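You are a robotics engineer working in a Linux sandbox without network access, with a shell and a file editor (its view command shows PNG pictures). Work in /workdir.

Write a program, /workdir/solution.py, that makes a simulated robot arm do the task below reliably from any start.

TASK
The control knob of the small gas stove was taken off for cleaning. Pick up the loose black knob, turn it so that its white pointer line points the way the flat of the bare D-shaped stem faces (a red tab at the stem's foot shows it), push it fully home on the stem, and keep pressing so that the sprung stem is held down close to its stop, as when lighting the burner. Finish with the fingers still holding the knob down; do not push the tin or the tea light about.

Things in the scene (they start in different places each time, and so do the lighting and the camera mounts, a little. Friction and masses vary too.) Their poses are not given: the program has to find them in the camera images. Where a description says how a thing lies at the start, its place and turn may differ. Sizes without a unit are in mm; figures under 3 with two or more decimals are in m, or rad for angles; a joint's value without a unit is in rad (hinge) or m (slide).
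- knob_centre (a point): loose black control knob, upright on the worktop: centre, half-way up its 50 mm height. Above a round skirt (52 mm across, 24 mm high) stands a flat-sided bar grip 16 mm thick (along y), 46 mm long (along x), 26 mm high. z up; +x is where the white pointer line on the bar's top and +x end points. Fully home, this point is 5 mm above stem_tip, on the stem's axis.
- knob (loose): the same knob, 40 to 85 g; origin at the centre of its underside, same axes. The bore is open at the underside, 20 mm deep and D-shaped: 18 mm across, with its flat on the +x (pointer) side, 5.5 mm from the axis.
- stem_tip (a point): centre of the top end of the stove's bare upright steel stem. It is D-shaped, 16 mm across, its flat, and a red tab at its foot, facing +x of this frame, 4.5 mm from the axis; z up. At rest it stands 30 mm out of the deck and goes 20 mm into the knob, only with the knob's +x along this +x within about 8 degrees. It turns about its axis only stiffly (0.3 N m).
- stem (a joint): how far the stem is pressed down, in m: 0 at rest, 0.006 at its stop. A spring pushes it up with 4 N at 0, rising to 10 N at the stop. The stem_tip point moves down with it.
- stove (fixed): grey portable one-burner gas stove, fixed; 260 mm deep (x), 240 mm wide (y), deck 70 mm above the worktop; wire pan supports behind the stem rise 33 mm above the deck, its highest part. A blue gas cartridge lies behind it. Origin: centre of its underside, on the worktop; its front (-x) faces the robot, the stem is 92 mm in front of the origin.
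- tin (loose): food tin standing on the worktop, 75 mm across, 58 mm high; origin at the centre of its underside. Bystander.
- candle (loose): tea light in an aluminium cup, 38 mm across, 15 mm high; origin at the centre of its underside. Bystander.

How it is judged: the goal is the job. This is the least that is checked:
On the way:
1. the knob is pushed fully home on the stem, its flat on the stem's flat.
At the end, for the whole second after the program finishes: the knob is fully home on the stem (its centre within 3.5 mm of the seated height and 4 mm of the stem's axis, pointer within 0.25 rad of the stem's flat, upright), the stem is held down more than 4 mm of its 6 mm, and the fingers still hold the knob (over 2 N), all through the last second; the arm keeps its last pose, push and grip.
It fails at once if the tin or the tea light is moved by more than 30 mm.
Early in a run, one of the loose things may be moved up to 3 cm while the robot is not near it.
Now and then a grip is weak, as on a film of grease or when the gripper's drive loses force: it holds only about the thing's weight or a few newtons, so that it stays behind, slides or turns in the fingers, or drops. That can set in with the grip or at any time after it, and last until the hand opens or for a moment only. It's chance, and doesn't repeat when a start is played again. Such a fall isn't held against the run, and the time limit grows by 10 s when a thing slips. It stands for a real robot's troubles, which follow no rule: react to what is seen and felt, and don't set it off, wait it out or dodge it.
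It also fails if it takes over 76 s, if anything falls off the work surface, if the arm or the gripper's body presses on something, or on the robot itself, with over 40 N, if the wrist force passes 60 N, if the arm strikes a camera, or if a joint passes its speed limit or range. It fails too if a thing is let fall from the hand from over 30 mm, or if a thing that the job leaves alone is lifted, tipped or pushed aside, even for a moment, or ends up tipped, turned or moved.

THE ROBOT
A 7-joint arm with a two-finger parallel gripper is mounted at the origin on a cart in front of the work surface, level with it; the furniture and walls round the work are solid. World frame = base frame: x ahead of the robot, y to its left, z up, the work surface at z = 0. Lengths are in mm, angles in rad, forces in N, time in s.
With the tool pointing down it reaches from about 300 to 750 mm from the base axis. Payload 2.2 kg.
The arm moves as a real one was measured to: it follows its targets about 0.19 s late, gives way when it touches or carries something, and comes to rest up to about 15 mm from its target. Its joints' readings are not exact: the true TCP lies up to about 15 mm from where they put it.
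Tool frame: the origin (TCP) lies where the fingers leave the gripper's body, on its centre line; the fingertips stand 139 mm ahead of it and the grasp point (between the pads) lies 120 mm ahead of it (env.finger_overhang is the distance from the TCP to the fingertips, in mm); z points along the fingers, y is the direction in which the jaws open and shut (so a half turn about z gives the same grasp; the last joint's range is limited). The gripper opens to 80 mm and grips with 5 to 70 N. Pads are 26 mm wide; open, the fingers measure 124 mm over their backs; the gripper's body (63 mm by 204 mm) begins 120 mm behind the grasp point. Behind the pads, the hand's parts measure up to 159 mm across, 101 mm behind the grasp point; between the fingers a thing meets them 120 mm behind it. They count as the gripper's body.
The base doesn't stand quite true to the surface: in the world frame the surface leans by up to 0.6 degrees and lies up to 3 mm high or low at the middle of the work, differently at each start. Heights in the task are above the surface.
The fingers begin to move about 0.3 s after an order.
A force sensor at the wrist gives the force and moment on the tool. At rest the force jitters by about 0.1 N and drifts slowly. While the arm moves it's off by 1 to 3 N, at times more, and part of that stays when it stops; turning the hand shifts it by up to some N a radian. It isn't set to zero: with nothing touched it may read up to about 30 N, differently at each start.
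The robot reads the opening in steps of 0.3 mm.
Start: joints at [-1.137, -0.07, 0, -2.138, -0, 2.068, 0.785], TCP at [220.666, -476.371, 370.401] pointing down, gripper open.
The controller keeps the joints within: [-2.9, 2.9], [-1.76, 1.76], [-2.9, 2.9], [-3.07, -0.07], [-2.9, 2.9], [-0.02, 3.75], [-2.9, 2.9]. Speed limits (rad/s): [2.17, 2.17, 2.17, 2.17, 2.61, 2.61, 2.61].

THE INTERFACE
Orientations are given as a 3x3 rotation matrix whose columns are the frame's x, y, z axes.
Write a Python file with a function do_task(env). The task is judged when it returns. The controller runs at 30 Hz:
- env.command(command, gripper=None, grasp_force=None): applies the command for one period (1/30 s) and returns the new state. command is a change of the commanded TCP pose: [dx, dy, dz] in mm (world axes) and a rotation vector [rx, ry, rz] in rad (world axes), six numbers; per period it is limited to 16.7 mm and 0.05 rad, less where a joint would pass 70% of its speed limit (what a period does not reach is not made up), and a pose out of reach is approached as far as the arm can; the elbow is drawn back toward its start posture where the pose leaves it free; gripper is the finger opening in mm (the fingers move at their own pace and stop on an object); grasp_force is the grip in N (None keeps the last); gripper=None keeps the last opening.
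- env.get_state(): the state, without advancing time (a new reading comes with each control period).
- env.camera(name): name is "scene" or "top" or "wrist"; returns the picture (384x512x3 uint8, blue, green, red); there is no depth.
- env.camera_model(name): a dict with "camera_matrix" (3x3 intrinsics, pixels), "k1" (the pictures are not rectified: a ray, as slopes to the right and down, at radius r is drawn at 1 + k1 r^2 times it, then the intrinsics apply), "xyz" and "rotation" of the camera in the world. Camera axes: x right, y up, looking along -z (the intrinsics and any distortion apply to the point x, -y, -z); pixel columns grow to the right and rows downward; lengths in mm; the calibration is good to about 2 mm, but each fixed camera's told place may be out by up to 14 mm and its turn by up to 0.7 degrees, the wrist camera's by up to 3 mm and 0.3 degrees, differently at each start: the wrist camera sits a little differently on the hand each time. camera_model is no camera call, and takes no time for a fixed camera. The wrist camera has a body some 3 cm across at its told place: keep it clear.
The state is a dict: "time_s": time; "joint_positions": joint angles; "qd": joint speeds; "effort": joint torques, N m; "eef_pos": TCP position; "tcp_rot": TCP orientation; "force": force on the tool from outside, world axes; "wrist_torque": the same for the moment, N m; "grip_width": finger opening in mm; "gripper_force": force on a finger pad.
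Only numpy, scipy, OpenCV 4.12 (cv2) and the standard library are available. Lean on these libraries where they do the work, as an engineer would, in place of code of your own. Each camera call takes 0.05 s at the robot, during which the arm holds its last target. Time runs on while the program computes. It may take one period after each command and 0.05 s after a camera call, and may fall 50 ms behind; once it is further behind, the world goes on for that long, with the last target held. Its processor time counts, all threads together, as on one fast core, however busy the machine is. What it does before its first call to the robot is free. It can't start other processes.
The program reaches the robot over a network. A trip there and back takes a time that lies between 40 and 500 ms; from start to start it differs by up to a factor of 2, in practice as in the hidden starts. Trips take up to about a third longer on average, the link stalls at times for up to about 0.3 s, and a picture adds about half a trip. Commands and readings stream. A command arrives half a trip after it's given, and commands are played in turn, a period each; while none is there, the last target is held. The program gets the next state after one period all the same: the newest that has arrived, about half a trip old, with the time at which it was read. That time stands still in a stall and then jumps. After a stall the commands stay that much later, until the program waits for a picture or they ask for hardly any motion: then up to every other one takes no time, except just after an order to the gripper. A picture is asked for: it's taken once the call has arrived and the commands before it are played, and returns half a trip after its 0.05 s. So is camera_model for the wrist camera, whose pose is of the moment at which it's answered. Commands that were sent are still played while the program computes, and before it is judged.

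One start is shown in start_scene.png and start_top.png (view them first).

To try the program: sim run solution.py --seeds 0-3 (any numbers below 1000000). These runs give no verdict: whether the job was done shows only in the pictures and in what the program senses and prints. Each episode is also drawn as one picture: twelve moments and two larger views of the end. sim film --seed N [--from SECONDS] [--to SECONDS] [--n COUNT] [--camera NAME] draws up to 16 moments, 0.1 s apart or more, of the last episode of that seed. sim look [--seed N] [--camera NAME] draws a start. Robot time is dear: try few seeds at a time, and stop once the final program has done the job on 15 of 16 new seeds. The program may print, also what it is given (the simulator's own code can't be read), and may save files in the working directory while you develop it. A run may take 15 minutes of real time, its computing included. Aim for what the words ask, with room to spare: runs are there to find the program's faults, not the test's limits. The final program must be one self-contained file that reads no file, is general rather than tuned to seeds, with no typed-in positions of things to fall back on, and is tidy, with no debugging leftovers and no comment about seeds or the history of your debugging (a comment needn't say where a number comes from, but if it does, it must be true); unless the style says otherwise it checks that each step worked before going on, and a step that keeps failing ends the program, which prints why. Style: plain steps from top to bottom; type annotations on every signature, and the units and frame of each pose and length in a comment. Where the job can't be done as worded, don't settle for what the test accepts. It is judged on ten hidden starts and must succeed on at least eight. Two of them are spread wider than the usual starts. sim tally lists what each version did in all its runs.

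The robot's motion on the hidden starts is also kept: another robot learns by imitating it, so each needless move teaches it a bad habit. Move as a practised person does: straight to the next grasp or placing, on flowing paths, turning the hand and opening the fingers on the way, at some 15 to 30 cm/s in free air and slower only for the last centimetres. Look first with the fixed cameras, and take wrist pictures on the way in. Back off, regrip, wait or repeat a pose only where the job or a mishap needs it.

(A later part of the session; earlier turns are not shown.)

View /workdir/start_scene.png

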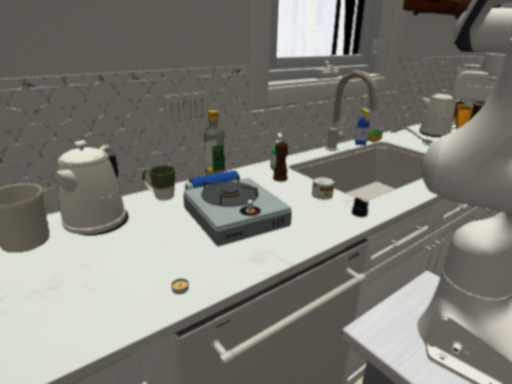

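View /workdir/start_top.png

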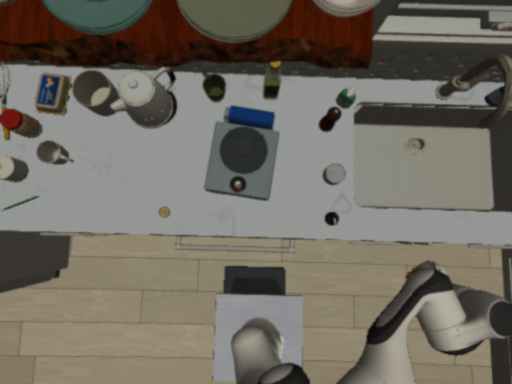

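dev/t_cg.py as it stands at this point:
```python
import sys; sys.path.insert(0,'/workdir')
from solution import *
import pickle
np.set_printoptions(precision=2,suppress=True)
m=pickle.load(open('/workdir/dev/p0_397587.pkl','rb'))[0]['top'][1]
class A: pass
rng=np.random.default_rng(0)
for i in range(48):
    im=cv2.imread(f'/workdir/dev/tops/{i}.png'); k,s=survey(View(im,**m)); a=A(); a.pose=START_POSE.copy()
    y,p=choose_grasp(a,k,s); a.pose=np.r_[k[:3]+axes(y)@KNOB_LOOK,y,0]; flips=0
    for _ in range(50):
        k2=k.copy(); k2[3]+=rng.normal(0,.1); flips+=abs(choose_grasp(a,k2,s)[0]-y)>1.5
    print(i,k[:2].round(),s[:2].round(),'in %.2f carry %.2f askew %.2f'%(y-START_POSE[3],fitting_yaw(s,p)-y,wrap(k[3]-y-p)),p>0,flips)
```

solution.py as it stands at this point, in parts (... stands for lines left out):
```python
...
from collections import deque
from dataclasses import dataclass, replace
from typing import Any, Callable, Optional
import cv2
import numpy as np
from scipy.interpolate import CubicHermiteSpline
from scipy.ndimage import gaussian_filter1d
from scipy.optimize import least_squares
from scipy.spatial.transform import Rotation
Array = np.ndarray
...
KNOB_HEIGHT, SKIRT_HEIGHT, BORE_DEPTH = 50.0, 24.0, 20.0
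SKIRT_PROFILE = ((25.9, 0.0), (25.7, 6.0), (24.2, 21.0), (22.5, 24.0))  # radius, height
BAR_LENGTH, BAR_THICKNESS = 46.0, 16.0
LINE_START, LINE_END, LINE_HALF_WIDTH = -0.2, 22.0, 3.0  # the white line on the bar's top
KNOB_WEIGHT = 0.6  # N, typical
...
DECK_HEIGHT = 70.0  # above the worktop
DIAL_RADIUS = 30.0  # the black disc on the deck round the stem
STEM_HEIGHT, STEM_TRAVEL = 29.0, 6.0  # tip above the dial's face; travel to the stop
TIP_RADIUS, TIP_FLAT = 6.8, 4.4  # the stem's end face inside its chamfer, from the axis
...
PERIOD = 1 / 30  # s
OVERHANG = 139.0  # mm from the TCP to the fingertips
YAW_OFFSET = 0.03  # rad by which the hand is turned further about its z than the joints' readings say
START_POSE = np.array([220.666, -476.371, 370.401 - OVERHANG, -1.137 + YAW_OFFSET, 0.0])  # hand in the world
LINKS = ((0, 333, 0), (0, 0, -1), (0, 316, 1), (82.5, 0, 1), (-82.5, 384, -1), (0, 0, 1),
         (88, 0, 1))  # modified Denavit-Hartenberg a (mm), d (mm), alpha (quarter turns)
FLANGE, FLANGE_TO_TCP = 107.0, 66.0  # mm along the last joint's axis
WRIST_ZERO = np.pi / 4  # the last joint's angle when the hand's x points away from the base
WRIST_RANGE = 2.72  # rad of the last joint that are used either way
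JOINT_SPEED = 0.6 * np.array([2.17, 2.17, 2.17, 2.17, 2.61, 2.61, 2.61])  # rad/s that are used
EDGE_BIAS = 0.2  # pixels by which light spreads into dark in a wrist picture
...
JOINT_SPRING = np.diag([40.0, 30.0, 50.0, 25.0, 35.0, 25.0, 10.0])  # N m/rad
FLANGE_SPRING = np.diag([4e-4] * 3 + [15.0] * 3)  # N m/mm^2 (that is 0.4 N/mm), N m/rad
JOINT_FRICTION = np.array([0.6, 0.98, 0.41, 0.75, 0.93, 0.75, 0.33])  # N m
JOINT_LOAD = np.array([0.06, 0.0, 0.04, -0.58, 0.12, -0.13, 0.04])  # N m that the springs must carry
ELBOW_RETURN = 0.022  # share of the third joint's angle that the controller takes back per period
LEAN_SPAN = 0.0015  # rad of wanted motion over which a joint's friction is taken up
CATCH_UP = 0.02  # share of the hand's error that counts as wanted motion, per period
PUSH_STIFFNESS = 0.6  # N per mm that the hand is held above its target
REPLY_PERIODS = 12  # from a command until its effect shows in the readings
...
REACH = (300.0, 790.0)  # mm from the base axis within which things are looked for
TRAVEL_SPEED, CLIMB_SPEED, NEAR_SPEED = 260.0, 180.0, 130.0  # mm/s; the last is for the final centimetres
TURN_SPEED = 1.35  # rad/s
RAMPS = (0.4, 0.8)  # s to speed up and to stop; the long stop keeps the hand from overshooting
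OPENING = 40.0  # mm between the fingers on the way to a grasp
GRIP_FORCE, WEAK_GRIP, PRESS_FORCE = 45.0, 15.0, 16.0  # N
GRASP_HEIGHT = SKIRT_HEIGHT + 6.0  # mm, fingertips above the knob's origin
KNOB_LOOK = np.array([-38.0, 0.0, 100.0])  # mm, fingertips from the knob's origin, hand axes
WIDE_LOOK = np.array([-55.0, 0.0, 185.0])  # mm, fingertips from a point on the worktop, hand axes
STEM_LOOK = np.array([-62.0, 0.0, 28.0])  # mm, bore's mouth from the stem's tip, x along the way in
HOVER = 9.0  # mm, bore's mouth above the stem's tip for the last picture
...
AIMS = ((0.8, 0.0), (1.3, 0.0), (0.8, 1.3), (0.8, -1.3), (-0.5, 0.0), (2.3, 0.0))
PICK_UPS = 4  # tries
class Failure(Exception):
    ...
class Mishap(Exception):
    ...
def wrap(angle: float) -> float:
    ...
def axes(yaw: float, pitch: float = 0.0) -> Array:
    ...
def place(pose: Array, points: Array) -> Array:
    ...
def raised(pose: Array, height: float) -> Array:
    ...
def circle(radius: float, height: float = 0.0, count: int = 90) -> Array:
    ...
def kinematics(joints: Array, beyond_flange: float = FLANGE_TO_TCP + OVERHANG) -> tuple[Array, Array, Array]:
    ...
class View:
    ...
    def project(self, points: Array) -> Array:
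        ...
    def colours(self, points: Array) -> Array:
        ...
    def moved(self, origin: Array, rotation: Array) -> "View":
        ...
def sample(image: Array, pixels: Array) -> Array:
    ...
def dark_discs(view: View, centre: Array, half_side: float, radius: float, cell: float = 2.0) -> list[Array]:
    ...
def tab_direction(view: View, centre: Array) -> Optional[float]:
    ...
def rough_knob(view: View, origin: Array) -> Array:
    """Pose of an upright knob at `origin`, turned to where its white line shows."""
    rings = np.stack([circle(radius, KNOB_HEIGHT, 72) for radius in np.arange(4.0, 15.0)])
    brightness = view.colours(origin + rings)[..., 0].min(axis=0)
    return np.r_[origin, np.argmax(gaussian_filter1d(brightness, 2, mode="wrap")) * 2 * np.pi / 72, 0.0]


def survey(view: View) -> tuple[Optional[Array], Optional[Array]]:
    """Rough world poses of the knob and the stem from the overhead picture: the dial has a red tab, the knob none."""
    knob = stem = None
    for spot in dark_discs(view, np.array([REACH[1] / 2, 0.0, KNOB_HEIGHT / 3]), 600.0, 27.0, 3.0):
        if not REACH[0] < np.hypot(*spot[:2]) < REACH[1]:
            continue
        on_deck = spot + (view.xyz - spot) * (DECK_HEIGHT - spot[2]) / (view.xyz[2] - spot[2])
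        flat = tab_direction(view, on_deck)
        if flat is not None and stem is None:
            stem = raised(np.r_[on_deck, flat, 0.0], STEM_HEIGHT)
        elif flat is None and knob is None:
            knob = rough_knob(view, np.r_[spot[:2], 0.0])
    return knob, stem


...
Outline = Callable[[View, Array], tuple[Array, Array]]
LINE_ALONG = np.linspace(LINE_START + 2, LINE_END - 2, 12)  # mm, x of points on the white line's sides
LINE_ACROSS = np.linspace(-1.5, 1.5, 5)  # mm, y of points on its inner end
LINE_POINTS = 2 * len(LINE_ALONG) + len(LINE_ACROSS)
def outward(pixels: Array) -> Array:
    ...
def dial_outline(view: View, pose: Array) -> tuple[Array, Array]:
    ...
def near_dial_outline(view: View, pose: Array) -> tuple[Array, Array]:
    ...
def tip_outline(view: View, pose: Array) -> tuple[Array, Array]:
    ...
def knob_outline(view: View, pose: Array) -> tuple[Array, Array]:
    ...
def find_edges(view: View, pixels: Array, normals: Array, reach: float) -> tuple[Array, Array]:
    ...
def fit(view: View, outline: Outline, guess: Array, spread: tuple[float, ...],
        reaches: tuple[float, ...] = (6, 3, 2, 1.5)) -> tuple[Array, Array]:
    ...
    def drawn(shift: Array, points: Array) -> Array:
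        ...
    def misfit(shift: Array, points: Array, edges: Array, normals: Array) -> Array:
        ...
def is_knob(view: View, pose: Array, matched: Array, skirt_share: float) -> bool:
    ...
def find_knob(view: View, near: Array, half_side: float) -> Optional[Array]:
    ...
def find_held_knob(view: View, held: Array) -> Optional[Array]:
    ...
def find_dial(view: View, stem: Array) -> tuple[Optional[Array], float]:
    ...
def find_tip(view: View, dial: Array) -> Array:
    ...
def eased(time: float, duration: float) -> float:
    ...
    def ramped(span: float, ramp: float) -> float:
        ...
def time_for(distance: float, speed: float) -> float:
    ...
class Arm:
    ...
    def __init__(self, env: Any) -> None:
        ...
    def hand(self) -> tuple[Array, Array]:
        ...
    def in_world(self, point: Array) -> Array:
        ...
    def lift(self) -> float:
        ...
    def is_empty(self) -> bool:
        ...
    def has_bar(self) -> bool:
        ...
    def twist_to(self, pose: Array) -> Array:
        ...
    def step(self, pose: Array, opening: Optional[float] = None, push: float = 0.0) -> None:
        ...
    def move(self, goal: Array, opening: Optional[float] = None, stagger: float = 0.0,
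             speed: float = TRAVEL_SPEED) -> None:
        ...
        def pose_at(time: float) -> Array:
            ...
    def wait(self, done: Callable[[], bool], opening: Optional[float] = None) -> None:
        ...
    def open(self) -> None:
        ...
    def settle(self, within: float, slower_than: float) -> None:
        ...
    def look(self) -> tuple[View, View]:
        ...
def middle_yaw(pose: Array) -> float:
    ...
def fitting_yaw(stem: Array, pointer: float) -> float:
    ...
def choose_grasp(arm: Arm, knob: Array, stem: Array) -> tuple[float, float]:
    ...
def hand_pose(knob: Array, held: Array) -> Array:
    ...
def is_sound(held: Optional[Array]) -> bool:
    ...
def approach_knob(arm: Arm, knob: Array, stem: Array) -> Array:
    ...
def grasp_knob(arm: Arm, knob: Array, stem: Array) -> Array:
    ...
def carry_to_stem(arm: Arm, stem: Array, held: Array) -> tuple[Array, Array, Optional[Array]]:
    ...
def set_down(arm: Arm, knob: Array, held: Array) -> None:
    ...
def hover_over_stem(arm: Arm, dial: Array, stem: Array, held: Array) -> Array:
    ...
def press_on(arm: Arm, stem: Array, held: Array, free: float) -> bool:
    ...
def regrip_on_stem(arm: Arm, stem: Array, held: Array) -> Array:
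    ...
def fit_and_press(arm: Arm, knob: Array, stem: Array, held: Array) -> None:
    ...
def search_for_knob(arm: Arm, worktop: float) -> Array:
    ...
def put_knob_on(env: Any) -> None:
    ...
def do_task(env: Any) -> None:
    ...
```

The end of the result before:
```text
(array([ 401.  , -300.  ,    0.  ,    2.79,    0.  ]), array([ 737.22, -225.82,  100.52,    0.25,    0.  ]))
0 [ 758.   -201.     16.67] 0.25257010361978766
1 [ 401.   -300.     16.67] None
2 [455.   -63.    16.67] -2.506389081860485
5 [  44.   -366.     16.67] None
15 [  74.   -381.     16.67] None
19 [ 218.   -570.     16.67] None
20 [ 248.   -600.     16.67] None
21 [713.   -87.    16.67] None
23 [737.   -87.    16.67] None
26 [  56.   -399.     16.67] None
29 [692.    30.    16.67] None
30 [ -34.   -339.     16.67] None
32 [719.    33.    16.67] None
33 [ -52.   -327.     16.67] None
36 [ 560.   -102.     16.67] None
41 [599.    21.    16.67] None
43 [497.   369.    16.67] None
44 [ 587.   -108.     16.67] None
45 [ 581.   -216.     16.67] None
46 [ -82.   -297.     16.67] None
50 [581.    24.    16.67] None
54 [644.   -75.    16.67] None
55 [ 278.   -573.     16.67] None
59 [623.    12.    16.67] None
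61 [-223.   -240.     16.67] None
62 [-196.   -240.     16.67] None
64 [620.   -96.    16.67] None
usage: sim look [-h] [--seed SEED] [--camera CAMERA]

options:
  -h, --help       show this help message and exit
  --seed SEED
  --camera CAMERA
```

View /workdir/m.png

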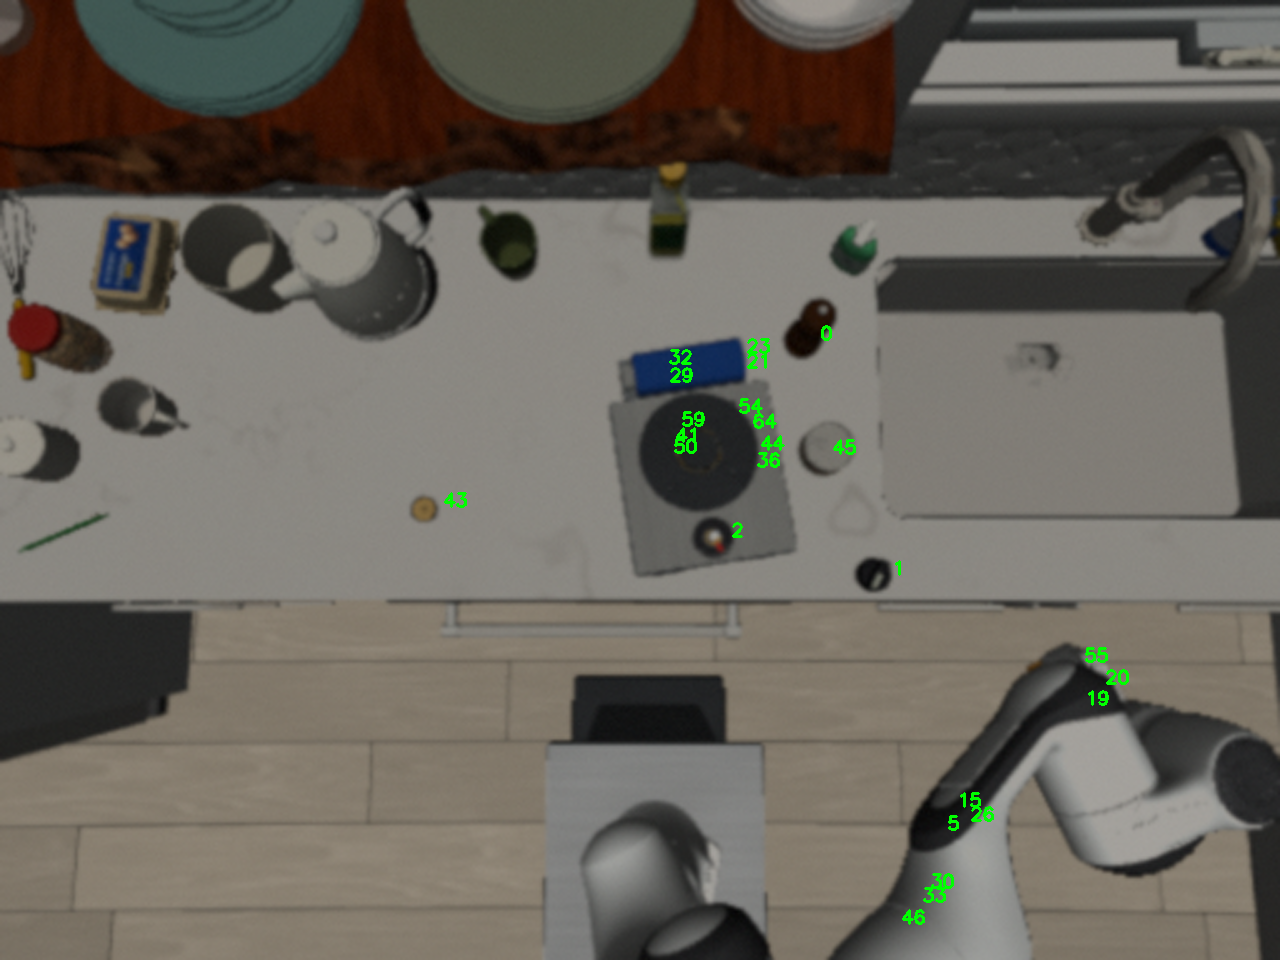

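```bash
cd /workdir && sim look --seed 200 --camera top; ls -t pics | head -2; python3 -c "
import cv2;print(cv2.imread('dev/tops/0.png').shape)"
```

```text
picture: /workdir/pics/look_57.png
look_57.png
film_42_103.png
(384, 512, 3)
```

```bash
cd /workdir && time for i in $(seq 200 339); do p=$(sim look --seed $i --camera top | sed 's/picture: //'); cp $p dev/tops/$i.png; done; cp dev/top103.png dev/tops/103.png; python3 -c "
import cv2;print(cv2.imread('dev/tops/200.png').shape)"; ls dev/tops | wc -l
```

```text
(384, 512, 3)
189

real	4m23.805s
user	0m3.573s
sys	0m0.898s
```

```bash
cd /workdir && cat > dev/t_ft.py <<'E'
import sys; sys.path.insert(0,'/workdir')
from solution import *
import pickle,glob,os
import matplotlib; matplotlib.use('Agg'); import matplotlib.pyplot as plt
np.set_printoptions(precision=2,suppress=True,linewidth=200)
m=pickle.load(open('/workdir/dev/p0_397587.pkl','rb'))[0]['top'][1]
rows=[]
for f in sorted(glob.glob('dev/tops/*.png'),key=lambda f:int(os.path.basename(f)[:-4])):
    i=int(os.path.basename(f)[:-4]); v=View(cv2.imread(f),**m); k,s=survey(v)
    for rank,spot in enumerate(dark_discs(v, np.array([REACH[1] / 2, 0.0, KNOB_HEIGHT / 3]), 600.0, 27.0, 3.0)):
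        on=spot + (v.xyz - spot) * (DECK_HEIGHT - spot[2]) / (v.xyz[2] - spot[2])
        body=np.median(v.colours(spot+np.stack([circle(r,0,36) for r in (16,19,22)])),axis=(0,1))
        around=np.percentile(v.colours(spot+np.stack([circle(r,0,36) for r in (42,)]))[...,1],25)
        mark=v.colours(spot+np.stack([circle(r,0,36) for r in (0,4,8,12,16,20)])).min(axis=-1).max()
        lab=0
        if k is not None and np.allclose(k[:2],spot[:2]): lab=1
        if s is not None and np.allclose(s[:2],on[:2]): lab=2
        if lab and spot[0]>720: lab=3; print('far',i,spot)
        rows.append([i,lab,rank,*spot[:2],*body,around,mark,tab_direction(v,on) is not None])
R=np.array(rows,float); np.save('dev/ft.npy',R)
fig,ax=plt.subplots(2,2,figsize=(15,12)); b=R[:,5:8]
chroma=(b.max(1)-b.min(1))/(b.max(1)+8)
for lab,c in ((0,'0.7'),(1,'k'),(2,'r'),(3,'b')):
    q=(R[:,1]==lab)&(R[:,2]<15)
    ax[0,0].plot(-R[q,4],R[q,3],'.',color=c); ax[0,1].plot(chroma[q],R[q,9]/(b[q,1]+8),'.',color=c); ax[1,0].plot(R[q,8]/(b[q,1]+8),R[q,9]/(b[q,1]+8),'.',color=c); ax[1,1].plot(R[q,2]+np.random.rand(q.sum())*.6,chroma[q],'.',color=c)
ax[0,1].set(xlabel='chroma',ylabel='mark/body'); ax[1,0].set(xlabel='around/body',ylabel='mark/body'); ax[1,1].set(xlabel='rank',ylabel='chroma')
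plt.tight_layout(); plt.savefig('m.png',dpi=80)
E
python3 dev/t_ft.py
```

View /workdir/m.png

```text
Traceback (most recent call last):
  File "/workdir/dev/t_ft.py", line 4, in <module>
    import matplotlib; matplotlib.use('Agg'); import matplotlib.pyplot as plt
    ^^^^^^^^^^^^^^^^^
ModuleNotFoundError: No module named 'matplotlib'
```

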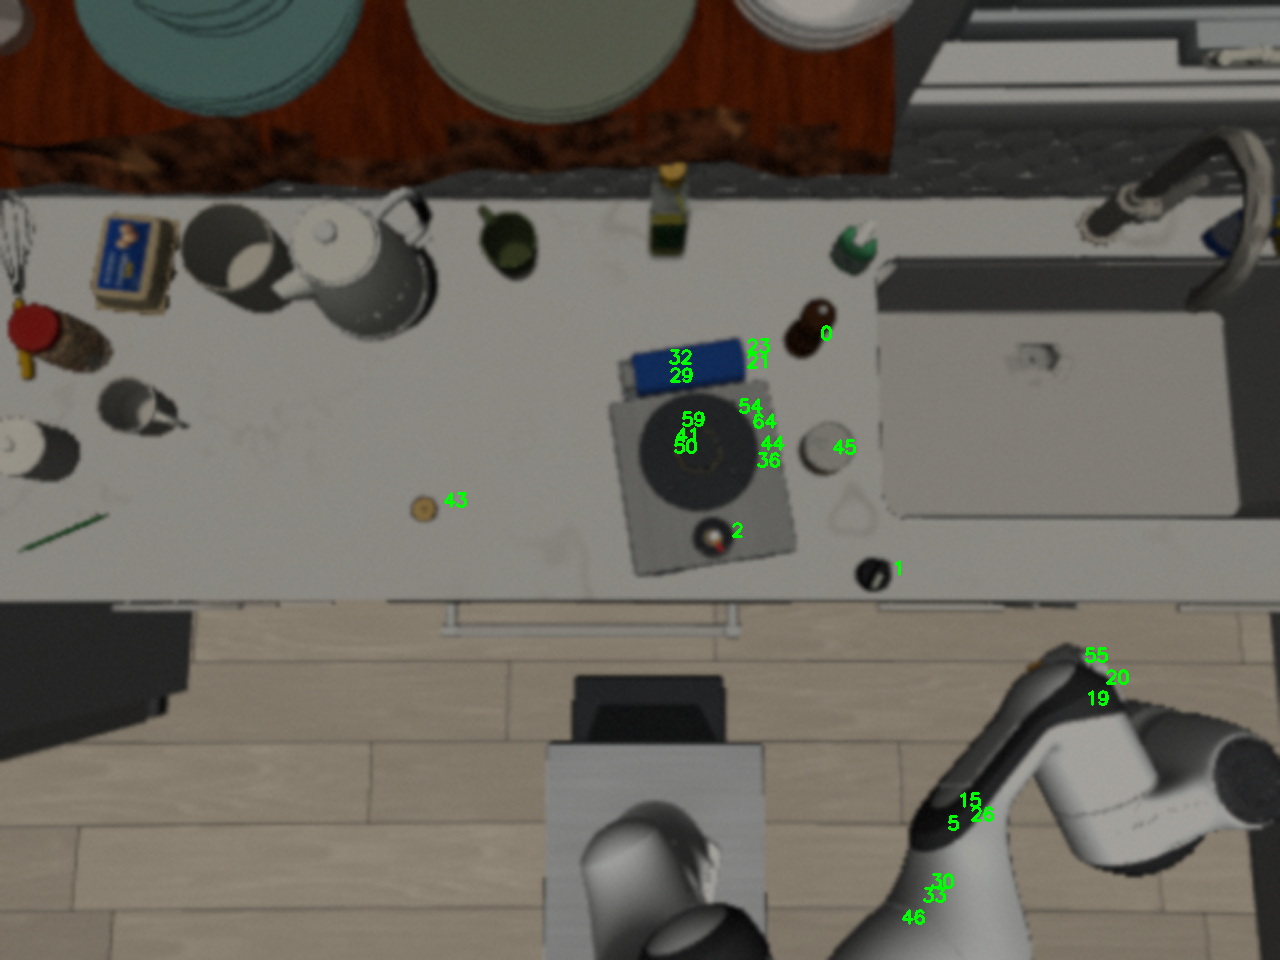

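```bash
cd /workdir && sed -i '/matplotlib/d;/^fig,ax/,$d' dev/t_ft.py && cat >> dev/t_ft.py <<'E'
b=R[:,5:8]; chroma=(b.max(1)-b.min(1))/(b.max(1)+8); F=np.c_[R[:,2],R[:,3],R[:,4],np.hypot(R[:,3],R[:,4]),chroma,R[:,8]/(b[:,1]+8),R[:,9]/(b[:,1]+8),b[:,1],R[:,10]]
print('rank x y r chroma around mark body tab')
for lab in (1,2,3):
    q=R[:,1]==lab; print(lab,q.sum()); 
    if q.any(): print(np.percentile(F[q],[0,2,50,98,100],axis=0))
q=(R[:,1]==0)&(R[:,2]<12)&(F[:,4]<.35)&(F[:,6]>1.5)&(F[:,5]>1.3)&(F[:,3]<900); print(q.sum()); print(np.c_[R[q,0],F[q]][:40])
E
python3 dev/t_ft.py
```

```text
far 103 [ 755.   -198.     16.67]
far 201 [ 752.   -204.     16.67]
far 288 [ 761.   -201.     16.67]
rank x y r chroma around mark body tab
1 189
[[   0.    398.   -369.    453.63    0.      1.82    1.51   15.25    0.  ]
 [   0.    415.28 -295.44  467.78    0.01    2.42    1.62   16.98    0.  ]
 [   1.    515.   -180.    608.71    0.02    3.82    2.67   28.7     0.  ]
 [   3.    658.88  492.72  731.77    0.08    5.33    3.8    53.04    0.  ]
 [   3.    695.    534.    745.6     0.13    6.35    4.52   65.87    0.  ]]
2 186
[[  0.   434.   -81.   434.04   0.01   1.27   2.13  14.22   1.  ]
 [  0.   445.1  -69.9  447.96   0.02   1.4    2.47  16.38   1.  ]
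 [  1.   536.    88.5  547.52   0.06   2.04   3.48  32.15   1.  ]
 [  3.   594.8  243.9  611.55   0.17   3.56   5.09  50.48   1.  ]
 [  4.   614.   267.   636.46   0.2    4.24   5.32  60.66   1.  ]]
3 3
[[   0.    752.   -204.    779.18    0.55    7.23    0.82    9.39    1.  ]
 [   0.04  752.12 -203.88  779.23    0.55    7.26    0.82    9.41    1.  ]
 [   1.    755.   -201.    780.53    0.55    8.07    0.99    9.91    1.  ]
 [   1.    760.76 -198.12  786.83    0.57    8.35    1.02    9.98    1.  ]
 [   1.    761.   -198.    787.1     0.57    8.36    1.02    9.98    1.  ]]
36
[[  17.      4.    857.   -261.    895.86    0.32    3.11    2.3    28.12    0.  ]
 [  25.      4.    851.   -240.    884.2     0.32    1.62    2.01   28.47    0.  ]
 [  35.      4.    824.   -288.    872.88    0.28    1.59    2.03   39.62    0.  ]
 [  41.      4.    794.   -246.    831.24    0.2     2.24    1.66   52.37    0.  ]
 [  47.      8.    833.    267.    874.74    0.34    1.34    1.88   24.93    0.  ]
 [ 103.      2.    455.    -60.    458.94    0.02    2.33    3.55   32.02    1.  ]
 [ 201.      1.    464.     51.    466.79    0.06    2.13    3.44   36.23    1.  ]
 [ 209.      4.    833.   -264.    873.83    0.3     1.63    2.29   28.97    0.  ]
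 [ 212.      5.    863.   -237.    894.95    0.32    3.11    2.07   30.45    0.  ]
 [ 214.      4.    845.   -264.    885.28    0.32    1.5     2.1    30.63    0.  ]
 [ 219.      4.    824.   -222.    853.38    0.35    3.23    2.24   33.61    0.  ]
 [ 220.      4.    830.   -222.    859.18    0.3     2.84    1.86   45.01    0.  ]
 [ 222.      4.    836.   -255.    874.03    0.25    1.5     1.87   36.43    0.  ]
 [ 224.      4.    812.   -303.    866.69    0.31    1.67    2.17   35.77    0.  ]
 [ 226.      5.    848.   -252.    884.65    0.29    2.95    2.23   29.44    0.  ]
 [ 227.      4.    854.   -189.    874.66    0.32    3.03    2.     34.27    0.  ]
 [ 231.      4.    857.   -210.    882.35    0.34    2.57    2.16   34.5     0.  ]
 [ 245.      4.    860.   -246.    894.49    0.29    1.56    2.08   44.18    0.  ]
 [ 249.      5.    866.   -237.    897.84    0.3     1.51    1.97   34.68    0.  ]
 [ 273.      4.    851.   -282.    896.51    0.31    1.86    2.16   34.21    0.  ]
 [ 274.      5.    851.   -234.    882.59    0.32    3.35    2.27   36.12    0.  ]
 [ 281.      4.    821.   -249.    857.93    0.35    1.41    2.06   41.53    0.  ]
 [ 284.     10.     68.   -402.    407.71    0.04    1.39    2.07   17.34    0.  ]
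 [ 287.      5.    863.   -222.    891.1     0.3     1.82    2.12   37.5     0.  ]
 [ 288.      3.    461.    177.    493.81    0.08    1.68    3.19   43.12    1.  ]
 [ 289.     10.     23.    -21.     31.14    0.04    1.31    1.87   36.72    0.  ]
 [ 298.      4.    842.   -264.    882.42    0.3     2.58    1.94   43.13    0.  ]
 [ 300.      4.    803.   -264.    845.28    0.27    2.79    1.96   35.38    0.  ]
 [ 306.      4.    809.   -252.    847.34    0.35    2.81    2.29   37.67    0.  ]
 [ 307.      4.    875.   -192.    895.82    0.31    2.91    2.17   36.84    0.  ]
 [ 317.      4.    803.   -189.    824.94    0.34    2.92    2.11   39.5     0.  ]
 [ 318.      5.    827.   -201.    851.08    0.29    2.61    1.91   43.45    0.  ]
 [ 332.      4.    830.   -252.    867.41    0.34    1.6     2.07   31.38    0.  ]
 [ 333.      4.    824.   -228.    854.96    0.33    2.64    1.75   45.88    0.  ]
 [ 334.      4.    833.   -255.    871.16    0.29    1.98    2.02   37.54    0.  ]
 [ 336.     11.     71.   -411.    417.09    0.01    1.4     2.07   15.08    0.  ]]
```

```bash
cd /workdir && python3 - <<'E'
s=open('solution.py').read()
def r(a,b):
    global s
    assert s.count(a)==1,(a,s.count(a)); s=s.replace(a,b)
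r('''def survey(view: View)''','''def is_marked_black(view: View, centre: Array) -> bool:
    """Whether a dark disc is colourless and bears something light, as the knob its line and the dial the stem."""
    colours = view.colours(centre + np.stack([circle(radius, count=36) for radius in np.arange(0.0, 23.0, 3.0)]))
    body = np.median(colours[-3:], axis=(0, 1)) + 8
    return bool(body.min() > 0.65 * body.max() and colours.min(axis=-1).max() > 1.2 * body[1])


def survey(view: View)''')
r("        if not REACH[0] < np.hypot(*spot[:2]) < REACH[1]:\n","        if not (REACH[0] < np.hypot(*spot[:2]) < REACH[1] and is_marked_black(view, spot)):\n")
r('''        elif flat is None and knob is None:
            knob = rough_knob(view, np.r_[spot[:2], 0.0])
''','''        elif flat is None and knob is None:
            knob = rough_knob(view, np.r_[spot[:2], 0.0])
        if knob is not None and stem is not None:
            break
''')
open('solution.py','w').write(s)
E
cat > dev/t_top2.py <<'E'
import sys; sys.path.insert(0,'/workdir')
from solution import *
import pickle,glob,time,os
m=pickle.load(open('/workdir/dev/p0_397587.pkl','rb'))[0]['top'][1]
out=[]; T=[]
for f in sorted(glob.glob('dev/tops/*.png'),key=lambda f:int(os.path.basename(f)[:-4])):
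    im=cv2.imread(f); v=View(im,**m); t=time.time(); k,s=survey(v); T.append(time.time()-t); row=[]
    for p,h in ((k,50),(s,-29)):
        if p is None: row.append(np.zeros((72,72,3),np.uint8)); print(f,'none'); continue
        c=v.project(p[:3]+[0,0,h]); e=v.project(place(p,np.array([45.,0,h])))-c
        b=cv2.resize(np.clip(cv2.getRectSubPix(im,(24,24),tuple(c))*1.5,0,255).astype(np.uint8),None,fx=3,fy=3,interpolation=cv2.INTER_CUBIC)
        cv2.line(b,tuple((36+e*2).astype(int).tolist()),tuple((36+e*3).astype(int).tolist()),(0,255,0),2); row.append(b)
    out.append(np.hstack(row))
print(max(T)); out+=[out[0]*0]
cv2.imwrite('/workdir/m.png',np.vstack([np.hstack(out[i:i+10]) for i in range(0,190,10)]))
E
python3 dev/t_top2.py
```

View /workdir/m.png

```text
0.03904461860656738
```

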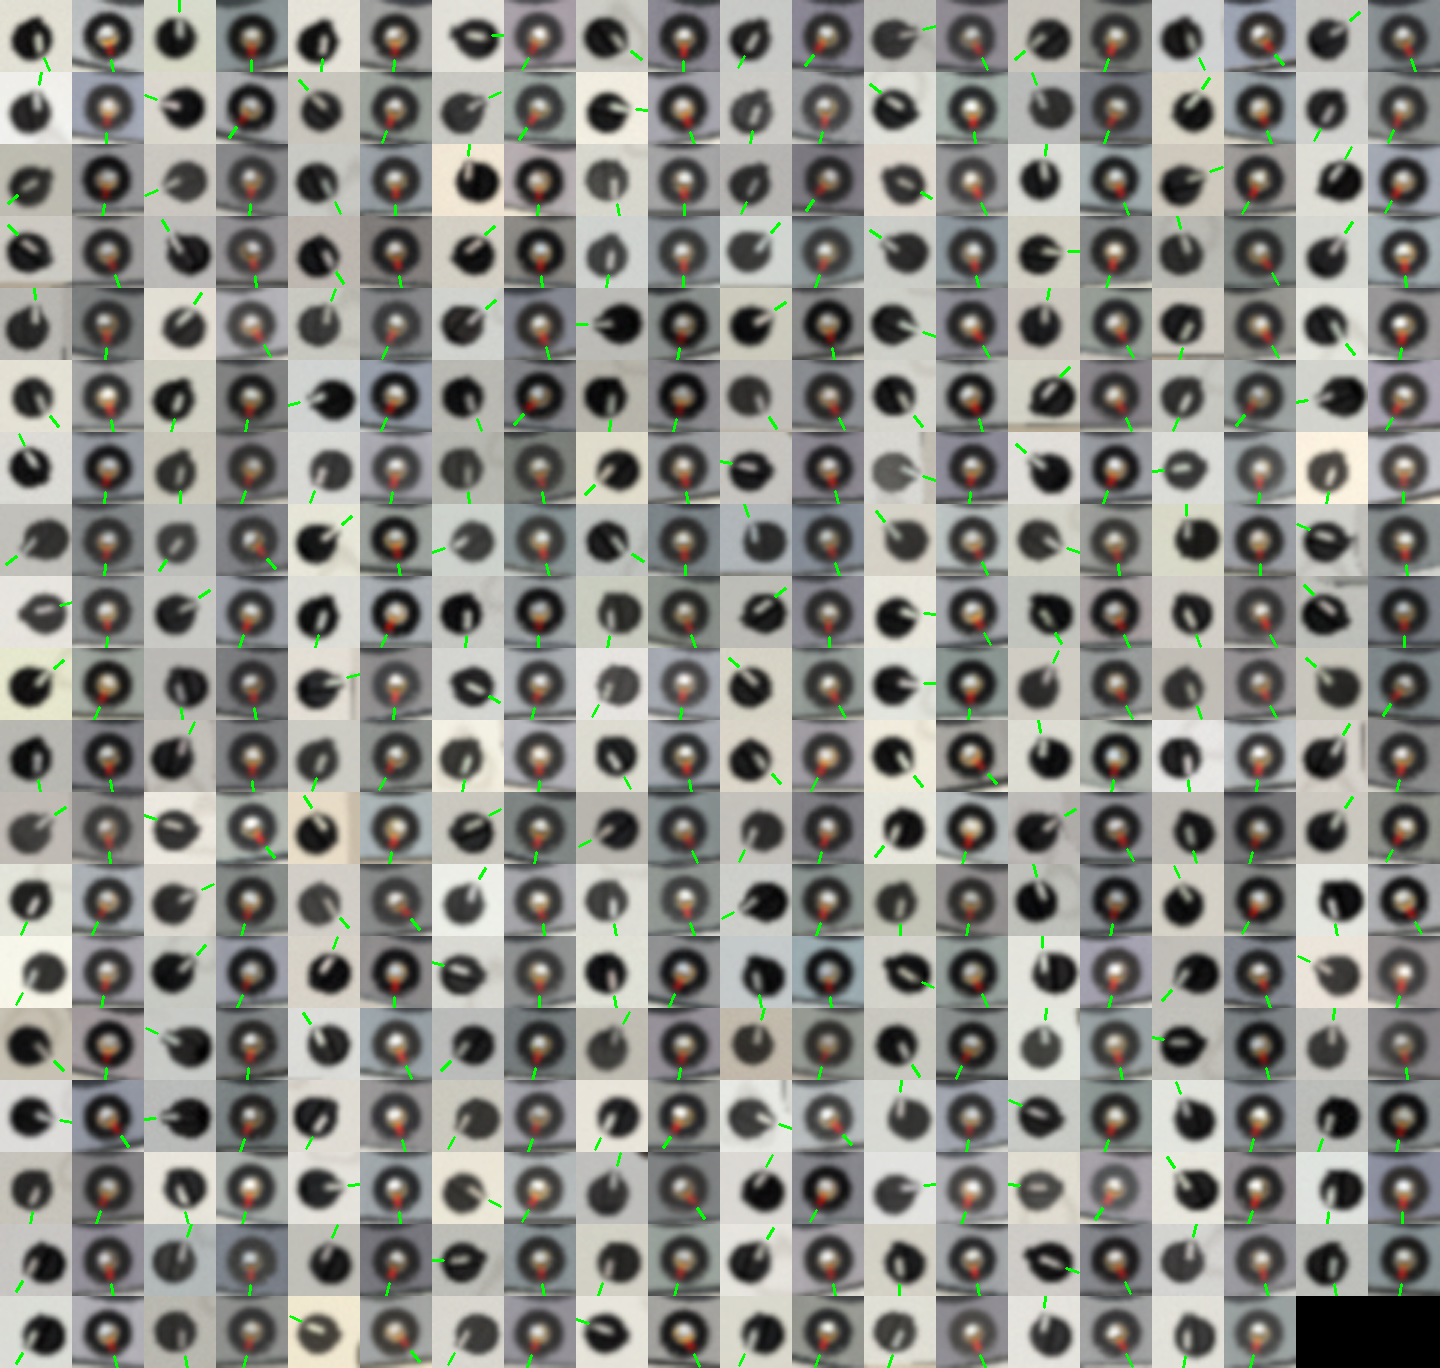

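```bash
cd /workdir && python3 - <<'E'
import numpy as np
R=np.load('dev/ft.npy'); K={int(r[0]):r[3:5] for r in R if r[1]==1}; S={int(r[0]):r[3:5] for r in R if r[1]==2}
ids=[i for i in S if i>=200]
for n,f in dict(farknob=lambda i:-np.hypot(*K[i]),farx=lambda i:-K[i][0],maxy=lambda i:-K[i][1],miny=lambda i:K[i][1],nearstem=lambda i:np.hypot(*S[i]),farstem=lambda i:-np.hypot(*S[i]),close=lambda i:np.hypot(*(K[i]-S[i]))).items():
    print(n,[(i,K[i].tolist(),S[i].tolist()) for i in sorted(ids,key=f)[:2]])
E
sim run solution.py --seeds 103
```

```text
farknob [(316, [614.0, 423.0], [584.0, 147.0]), (286, [596.0, 441.0], [461.0, 201.0])]
farx [(315, [695.0, -150.0], [557.0, 201.0]), (212, [689.0, -222.0], [530.0, -42.0])]
maxy [(221, [431.0, 534.0], [521.0, 18.0]), (210, [449.0, 516.0], [548.0, 66.0])]
miny [(240, [488.0, -369.0], [575.0, 93.0]), (303, [425.0, -330.0], [452.0, 117.0])]
nearstem [(329, [470.0, -237.0], [434.0, -6.0]), (290, [536.0, 375.0], [437.0, -45.0])]
farstem [(319, [461.0, 414.0], [557.0, 267.0]), (305, [452.0, 324.0], [566.0, 246.0])]
close [(305, [452.0, 324.0], [566.0, 246.0]), (294, [512.0, 318.0], [491.0, 150.0])]
seed 103: ran (15.78 s)
  peaks (forces smoothed over 0.04 s; joint_speed as a share of its limit): {'wrist_N': 17.32, 'joint_speed': 0.32}
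  printed:
    Done: the knob is home on the stem and held down.
seed 103 drawn, picture: /workdir/pics/film_43_103.png
1 run
```

```bash
cd /workdir && for s in 316 315 221 329 305; do sim run solution.py --seeds $s; done
```

```text
seed 316: ran (18.58 s)
  peaks (forces smoothed over 0.04 s; joint_speed as a share of its limit): {'wrist_N': 17.52, 'joint_speed': 0.57}
  printed:
    Done: the knob is home on the stem and held down.
seed 316 drawn, picture: /workdir/pics/film_44_316.png
1 run
seed 315: ran (17.75 s)
  peaks (forces smoothed over 0.04 s; joint_speed as a share of its limit): {'wrist_N': 16.97, 'joint_speed': 0.62}
  printed:
    Done: the knob is home on the stem and held down.
seed 315 drawn, picture: /workdir/pics/film_45_315.png
1 run
seed 221: ran (19.28 s)
  peaks (forces smoothed over 0.04 s; joint_speed as a share of its limit): {'wrist_N': 15.35, 'joint_speed': 0.64}
  printed:
    Done: the knob is home on the stem and held down.
seed 221 drawn, picture: /workdir/pics/film_46_221.png
1 run
seed 329: ran (16.21 s)
  peaks (forces smoothed over 0.04 s; joint_speed as a share of its limit): {'wrist_N': 18.72, 'joint_speed': 0.47}
  printed:
    Done: the knob is home on the stem and held down.
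seed 329 drawn, picture: /workdir/pics/film_47_329.png
1 run
seed 305: ran (16.71 s)
  peaks (forces smoothed over 0.04 s; joint_speed as a share of its limit): {'wrist_N': 16.33, 'joint_speed': 0.42}
  printed:
    Done: the knob is home on the stem and held down.
seed 305 drawn, picture: /workdir/pics/film_48_305.png
1 run
```

```bash
cd /workdir && sim run solution.py --seeds 104-107
```

View /workdir/pics/film_48_305.png

```text
seed 104: ran (15.02 s, 0.06 s of it while the program computed)
  peaks (forces smoothed over 0.04 s; joint_speed as a share of its limit): {'wrist_N': 20.27, 'joint_speed': 0.38}
  printed:
    Done: the knob is home on the stem and held down.
seed 105: ran (18.77 s, 0.05 s of it while the program computed)
  peaks (forces smoothed over 0.04 s; joint_speed as a share of its limit): {'wrist_N': 17.98, 'joint_speed': 0.56}
  printed:
    Done: the knob is home on the stem and held down.
seed 106: ran (15.92 s, 0.05 s of it while the program computed)
  peaks (forces smoothed over 0.04 s; joint_speed as a share of its limit): {'wrist_N': 17.71, 'joint_speed': 0.3}
  printed:
    Done: the knob is home on the stem and held down.
seed 107: ran (17.36 s, 0.05 s of it while the program computed)
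  peaks (forces smoothed over 0.04 s; joint_speed as a share of its limit): {'wrist_N': 18.3, 'joint_speed': 0.49}
  printed:
    Done: the knob is home on the stem and held down.
seed 104 drawn, picture: /workdir/pics/film_52_104.png
seed 105 drawn, picture: /workdir/pics/film_52_105.png
seed 106 drawn, picture: /workdir/pics/film_52_106.png
seed 107 drawn, picture: /workdir/pics/film_52_107.png
4 run
```

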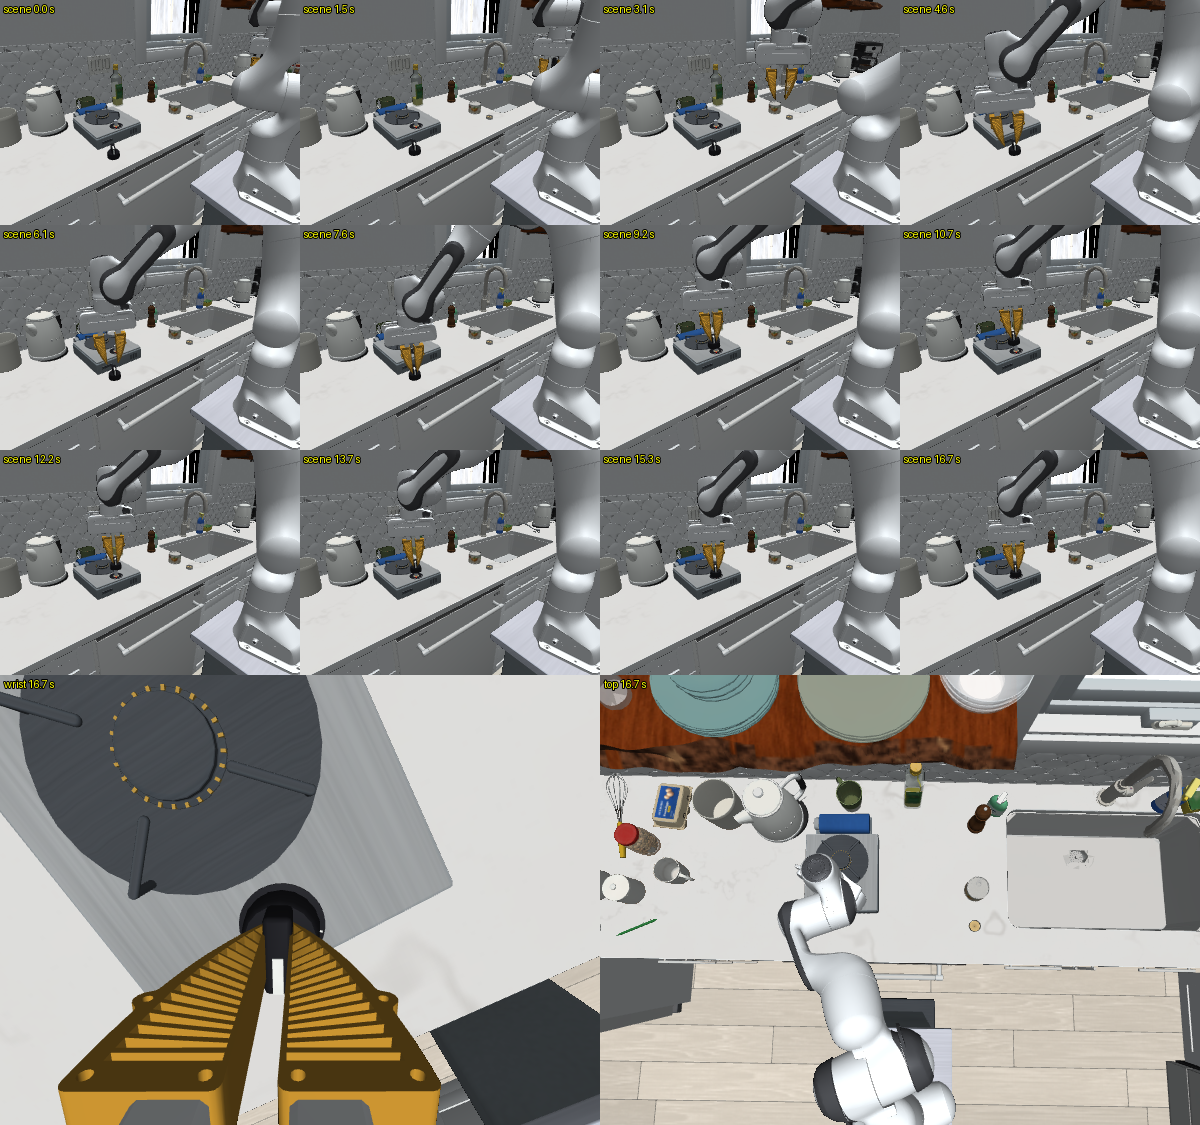

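```bash
cd /workdir && sim run solution.py --seeds 108-111; sim run solution.py --seeds 112-114; sim tally | tail -4
```

```text
seed 108: ran (15.56 s, 0.05 s of it while the program computed)
  peaks (forces smoothed over 0.04 s; joint_speed as a share of its limit): {'wrist_N': 17.61, 'joint_speed': 0.45}
  printed:
    Done: the knob is home on the stem and held down.
seed 109: ran (16.27 s)
  peaks (forces smoothed over 0.04 s; joint_speed as a share of its limit): {'wrist_N': 19.87, 'joint_speed': 0.4}
  printed:
    Done: the knob is home on the stem and held down.
seed 110: ran (14.83 s)
  peaks (forces smoothed over 0.04 s; joint_speed as a share of its limit): {'wrist_N': 17.48, 'joint_speed': 0.25}
  printed:
    Done: the knob is home on the stem and held down.
seed 111: ran (18.57 s, 0.05 s of it while the program computed)
  peaks (forces smoothed over 0.04 s; joint_speed as a share of its limit): {'wrist_N': 17.27, 'joint_speed': 0.37}
  printed:
    Done: the knob is home on the stem and held down.
seed 108 drawn, picture: /workdir/pics/film_56_108.png
seed 109 drawn, picture: /workdir/pics/film_56_109.png
seed 110 drawn, picture: /workdir/pics/film_56_110.png
seed 111 drawn, picture: /workdir/pics/film_56_111.png
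4 run
seed 112: ran (16.25 s, 0.05 s of it while the program computed)
  peaks (forces smoothed over 0.04 s; joint_speed as a share of its limit): {'wrist_N': 16.68, 'joint_speed': 0.46}
  printed:
    Done: the knob is home on the stem and held down.
seed 113: ran (18.46 s, 0.05 s of it while the program computed)
  peaks (forces smoothed over 0.04 s; joint_speed as a share of its limit): {'wrist_N': 16.92, 'joint_speed': 0.62}
  printed:
    Done: the knob is home on the stem and held down.
seed 114: ran (14.75 s, 0.05 s of it while the program computed)
  peaks (forces smoothed over 0.04 s; joint_speed as a share of its limit): {'wrist_N': 17.53, 'joint_speed': 0.37}
  printed:
    Done: the knob is home on the stem and held down.
seed 112 drawn, picture: /workdir/pics/film_59_112.png
seed 113 drawn, picture: /workdir/pics/film_59_113.png
seed 114 drawn, picture: /workdir/pics/film_59_114.png
3 run
version 17, fb.py: 1 runs, on seeds 28; peak wrist force 18 N, highest fall 0 mm, largest shift of a thing to be left alone 0 mm
version 18, solution.py: 4 runs, on seeds 100-103; peak wrist force 18 N, highest fall 0 mm, largest shift of a thing to be left alone 0 mm
version 19, dbg.py: 1 runs, on seeds 103; peak wrist force 2 N, highest fall 0 mm, largest shift of a thing to be left alone 0 mm
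version 20, solution.py as it stands: 17 runs, on seeds 103-114,221,305,315-316,329; peak wrist force 20 N, highest fall 0 mm, largest shift of a thing to be left alone 0 mm
```

```bash
cd /workdir && python3 - <<'E'
import cv2,glob,numpy as np
out=[]
for s in [316,315,221,329,305]+list(range(104,115)):
    f=sorted(glob.glob(f'pics/film_*_{s}.png'))[-1]; im=cv2.imread(f)
    w=cv2.resize(np.clip(im[865:1015,205:355]*1.4,0,255).astype(np.uint8),(225,225),interpolation=cv2.INTER_CUBIC)
    sc=cv2.resize(im[510:620,950:1090],(286,225),interpolation=cv2.INTER_CUBIC)
    t=np.hstack([w,sc]); cv2.putText(t,str(s),(3,20),0,.7,(0,0,255),2); out.append(t)
cv2.imwrite('m.png',np.vstack([np.hstack(out[i:i+4]) for i in range(0,16,4)]))
E
sim tally | sed -n 11,17p; rm -f fa.py fb.py fc.py fd.py dbg.py; grep -n -i "seed\|debug\|todo" solution.py; awk 'length>120' solution.py; ls
```

View /workdir/m.png

```text
version 18, solution.py: 4 runs, on seeds 100-103; peak wrist force 18 N, highest fall 0 mm, largest shift of a thing to be left alone 0 mm
version 19, dbg.py: 1 runs, on seeds 103; peak wrist force 2 N, highest fall 0 mm, largest shift of a thing to be left alone 0 mm
version 20, solution.py as it stands: 17 runs, on seeds 103-114,221,305,315-316,329; peak wrist force 20 N, highest fall 0 mm, largest shift of a thing to be left alone 0 mm
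dev
m.png
p0.py
p1.py
p2.py
pics
solution.py
start_scene.png
start_top.png
```

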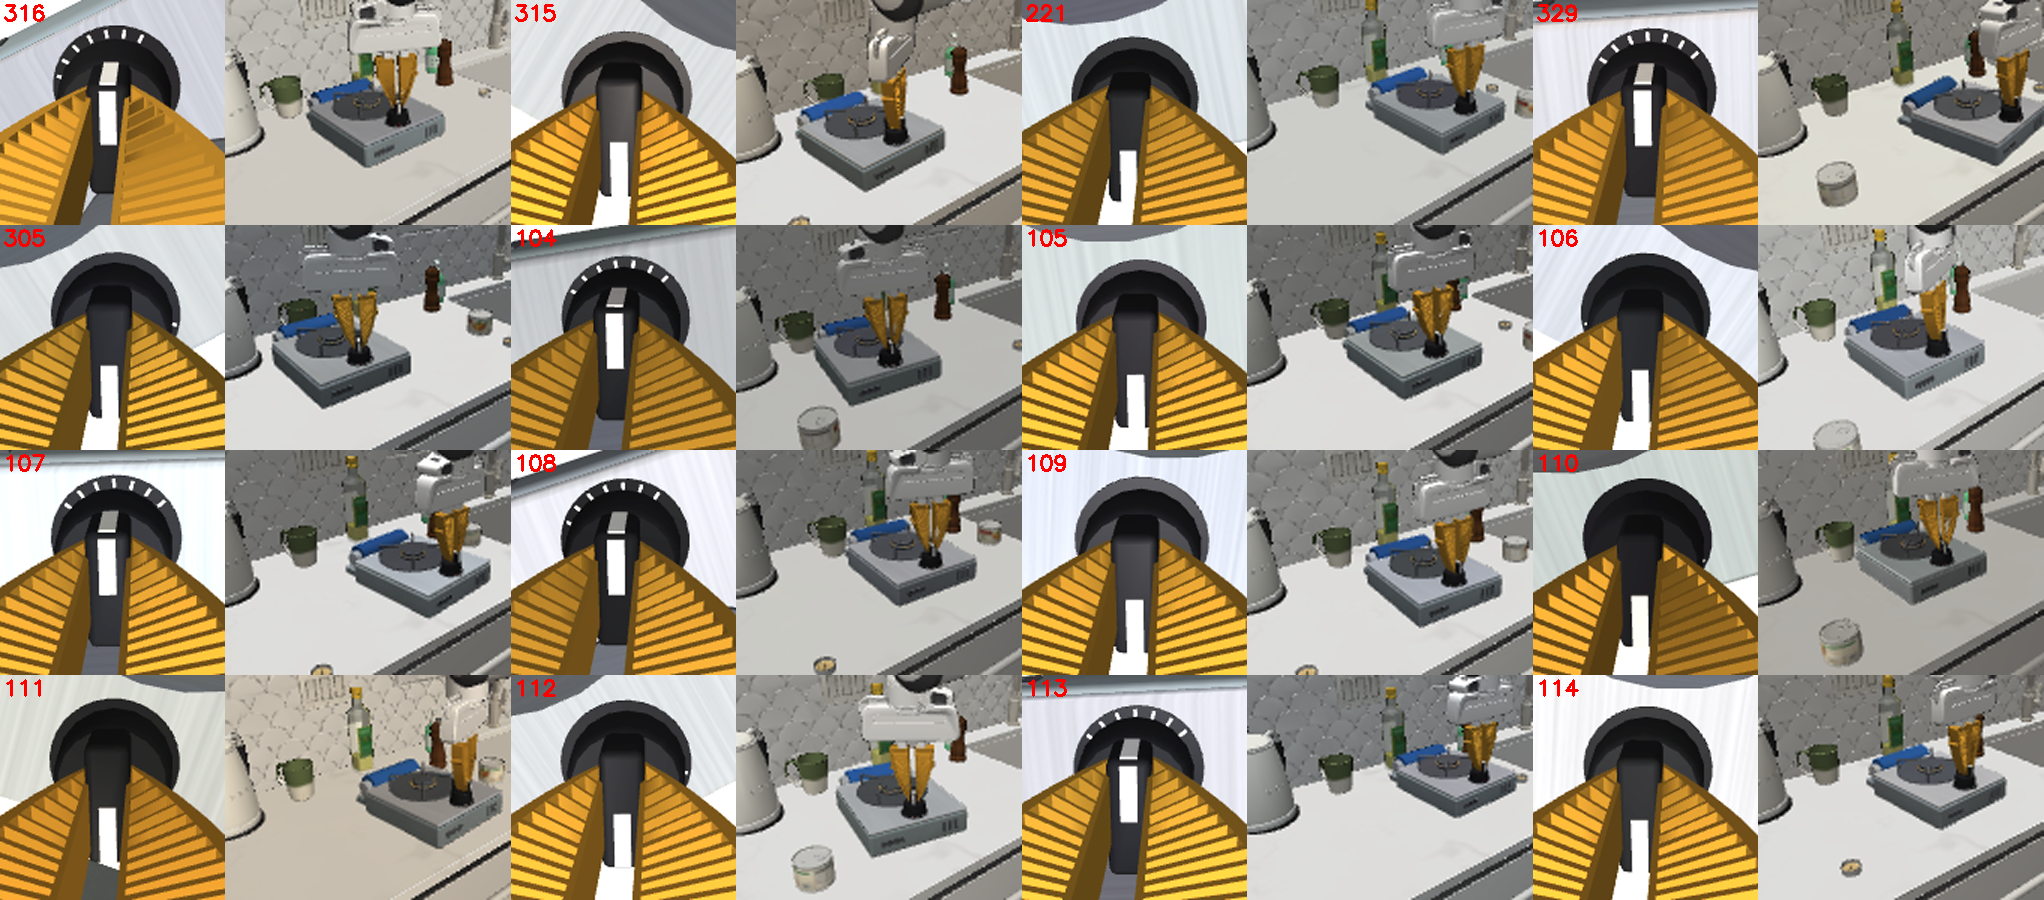

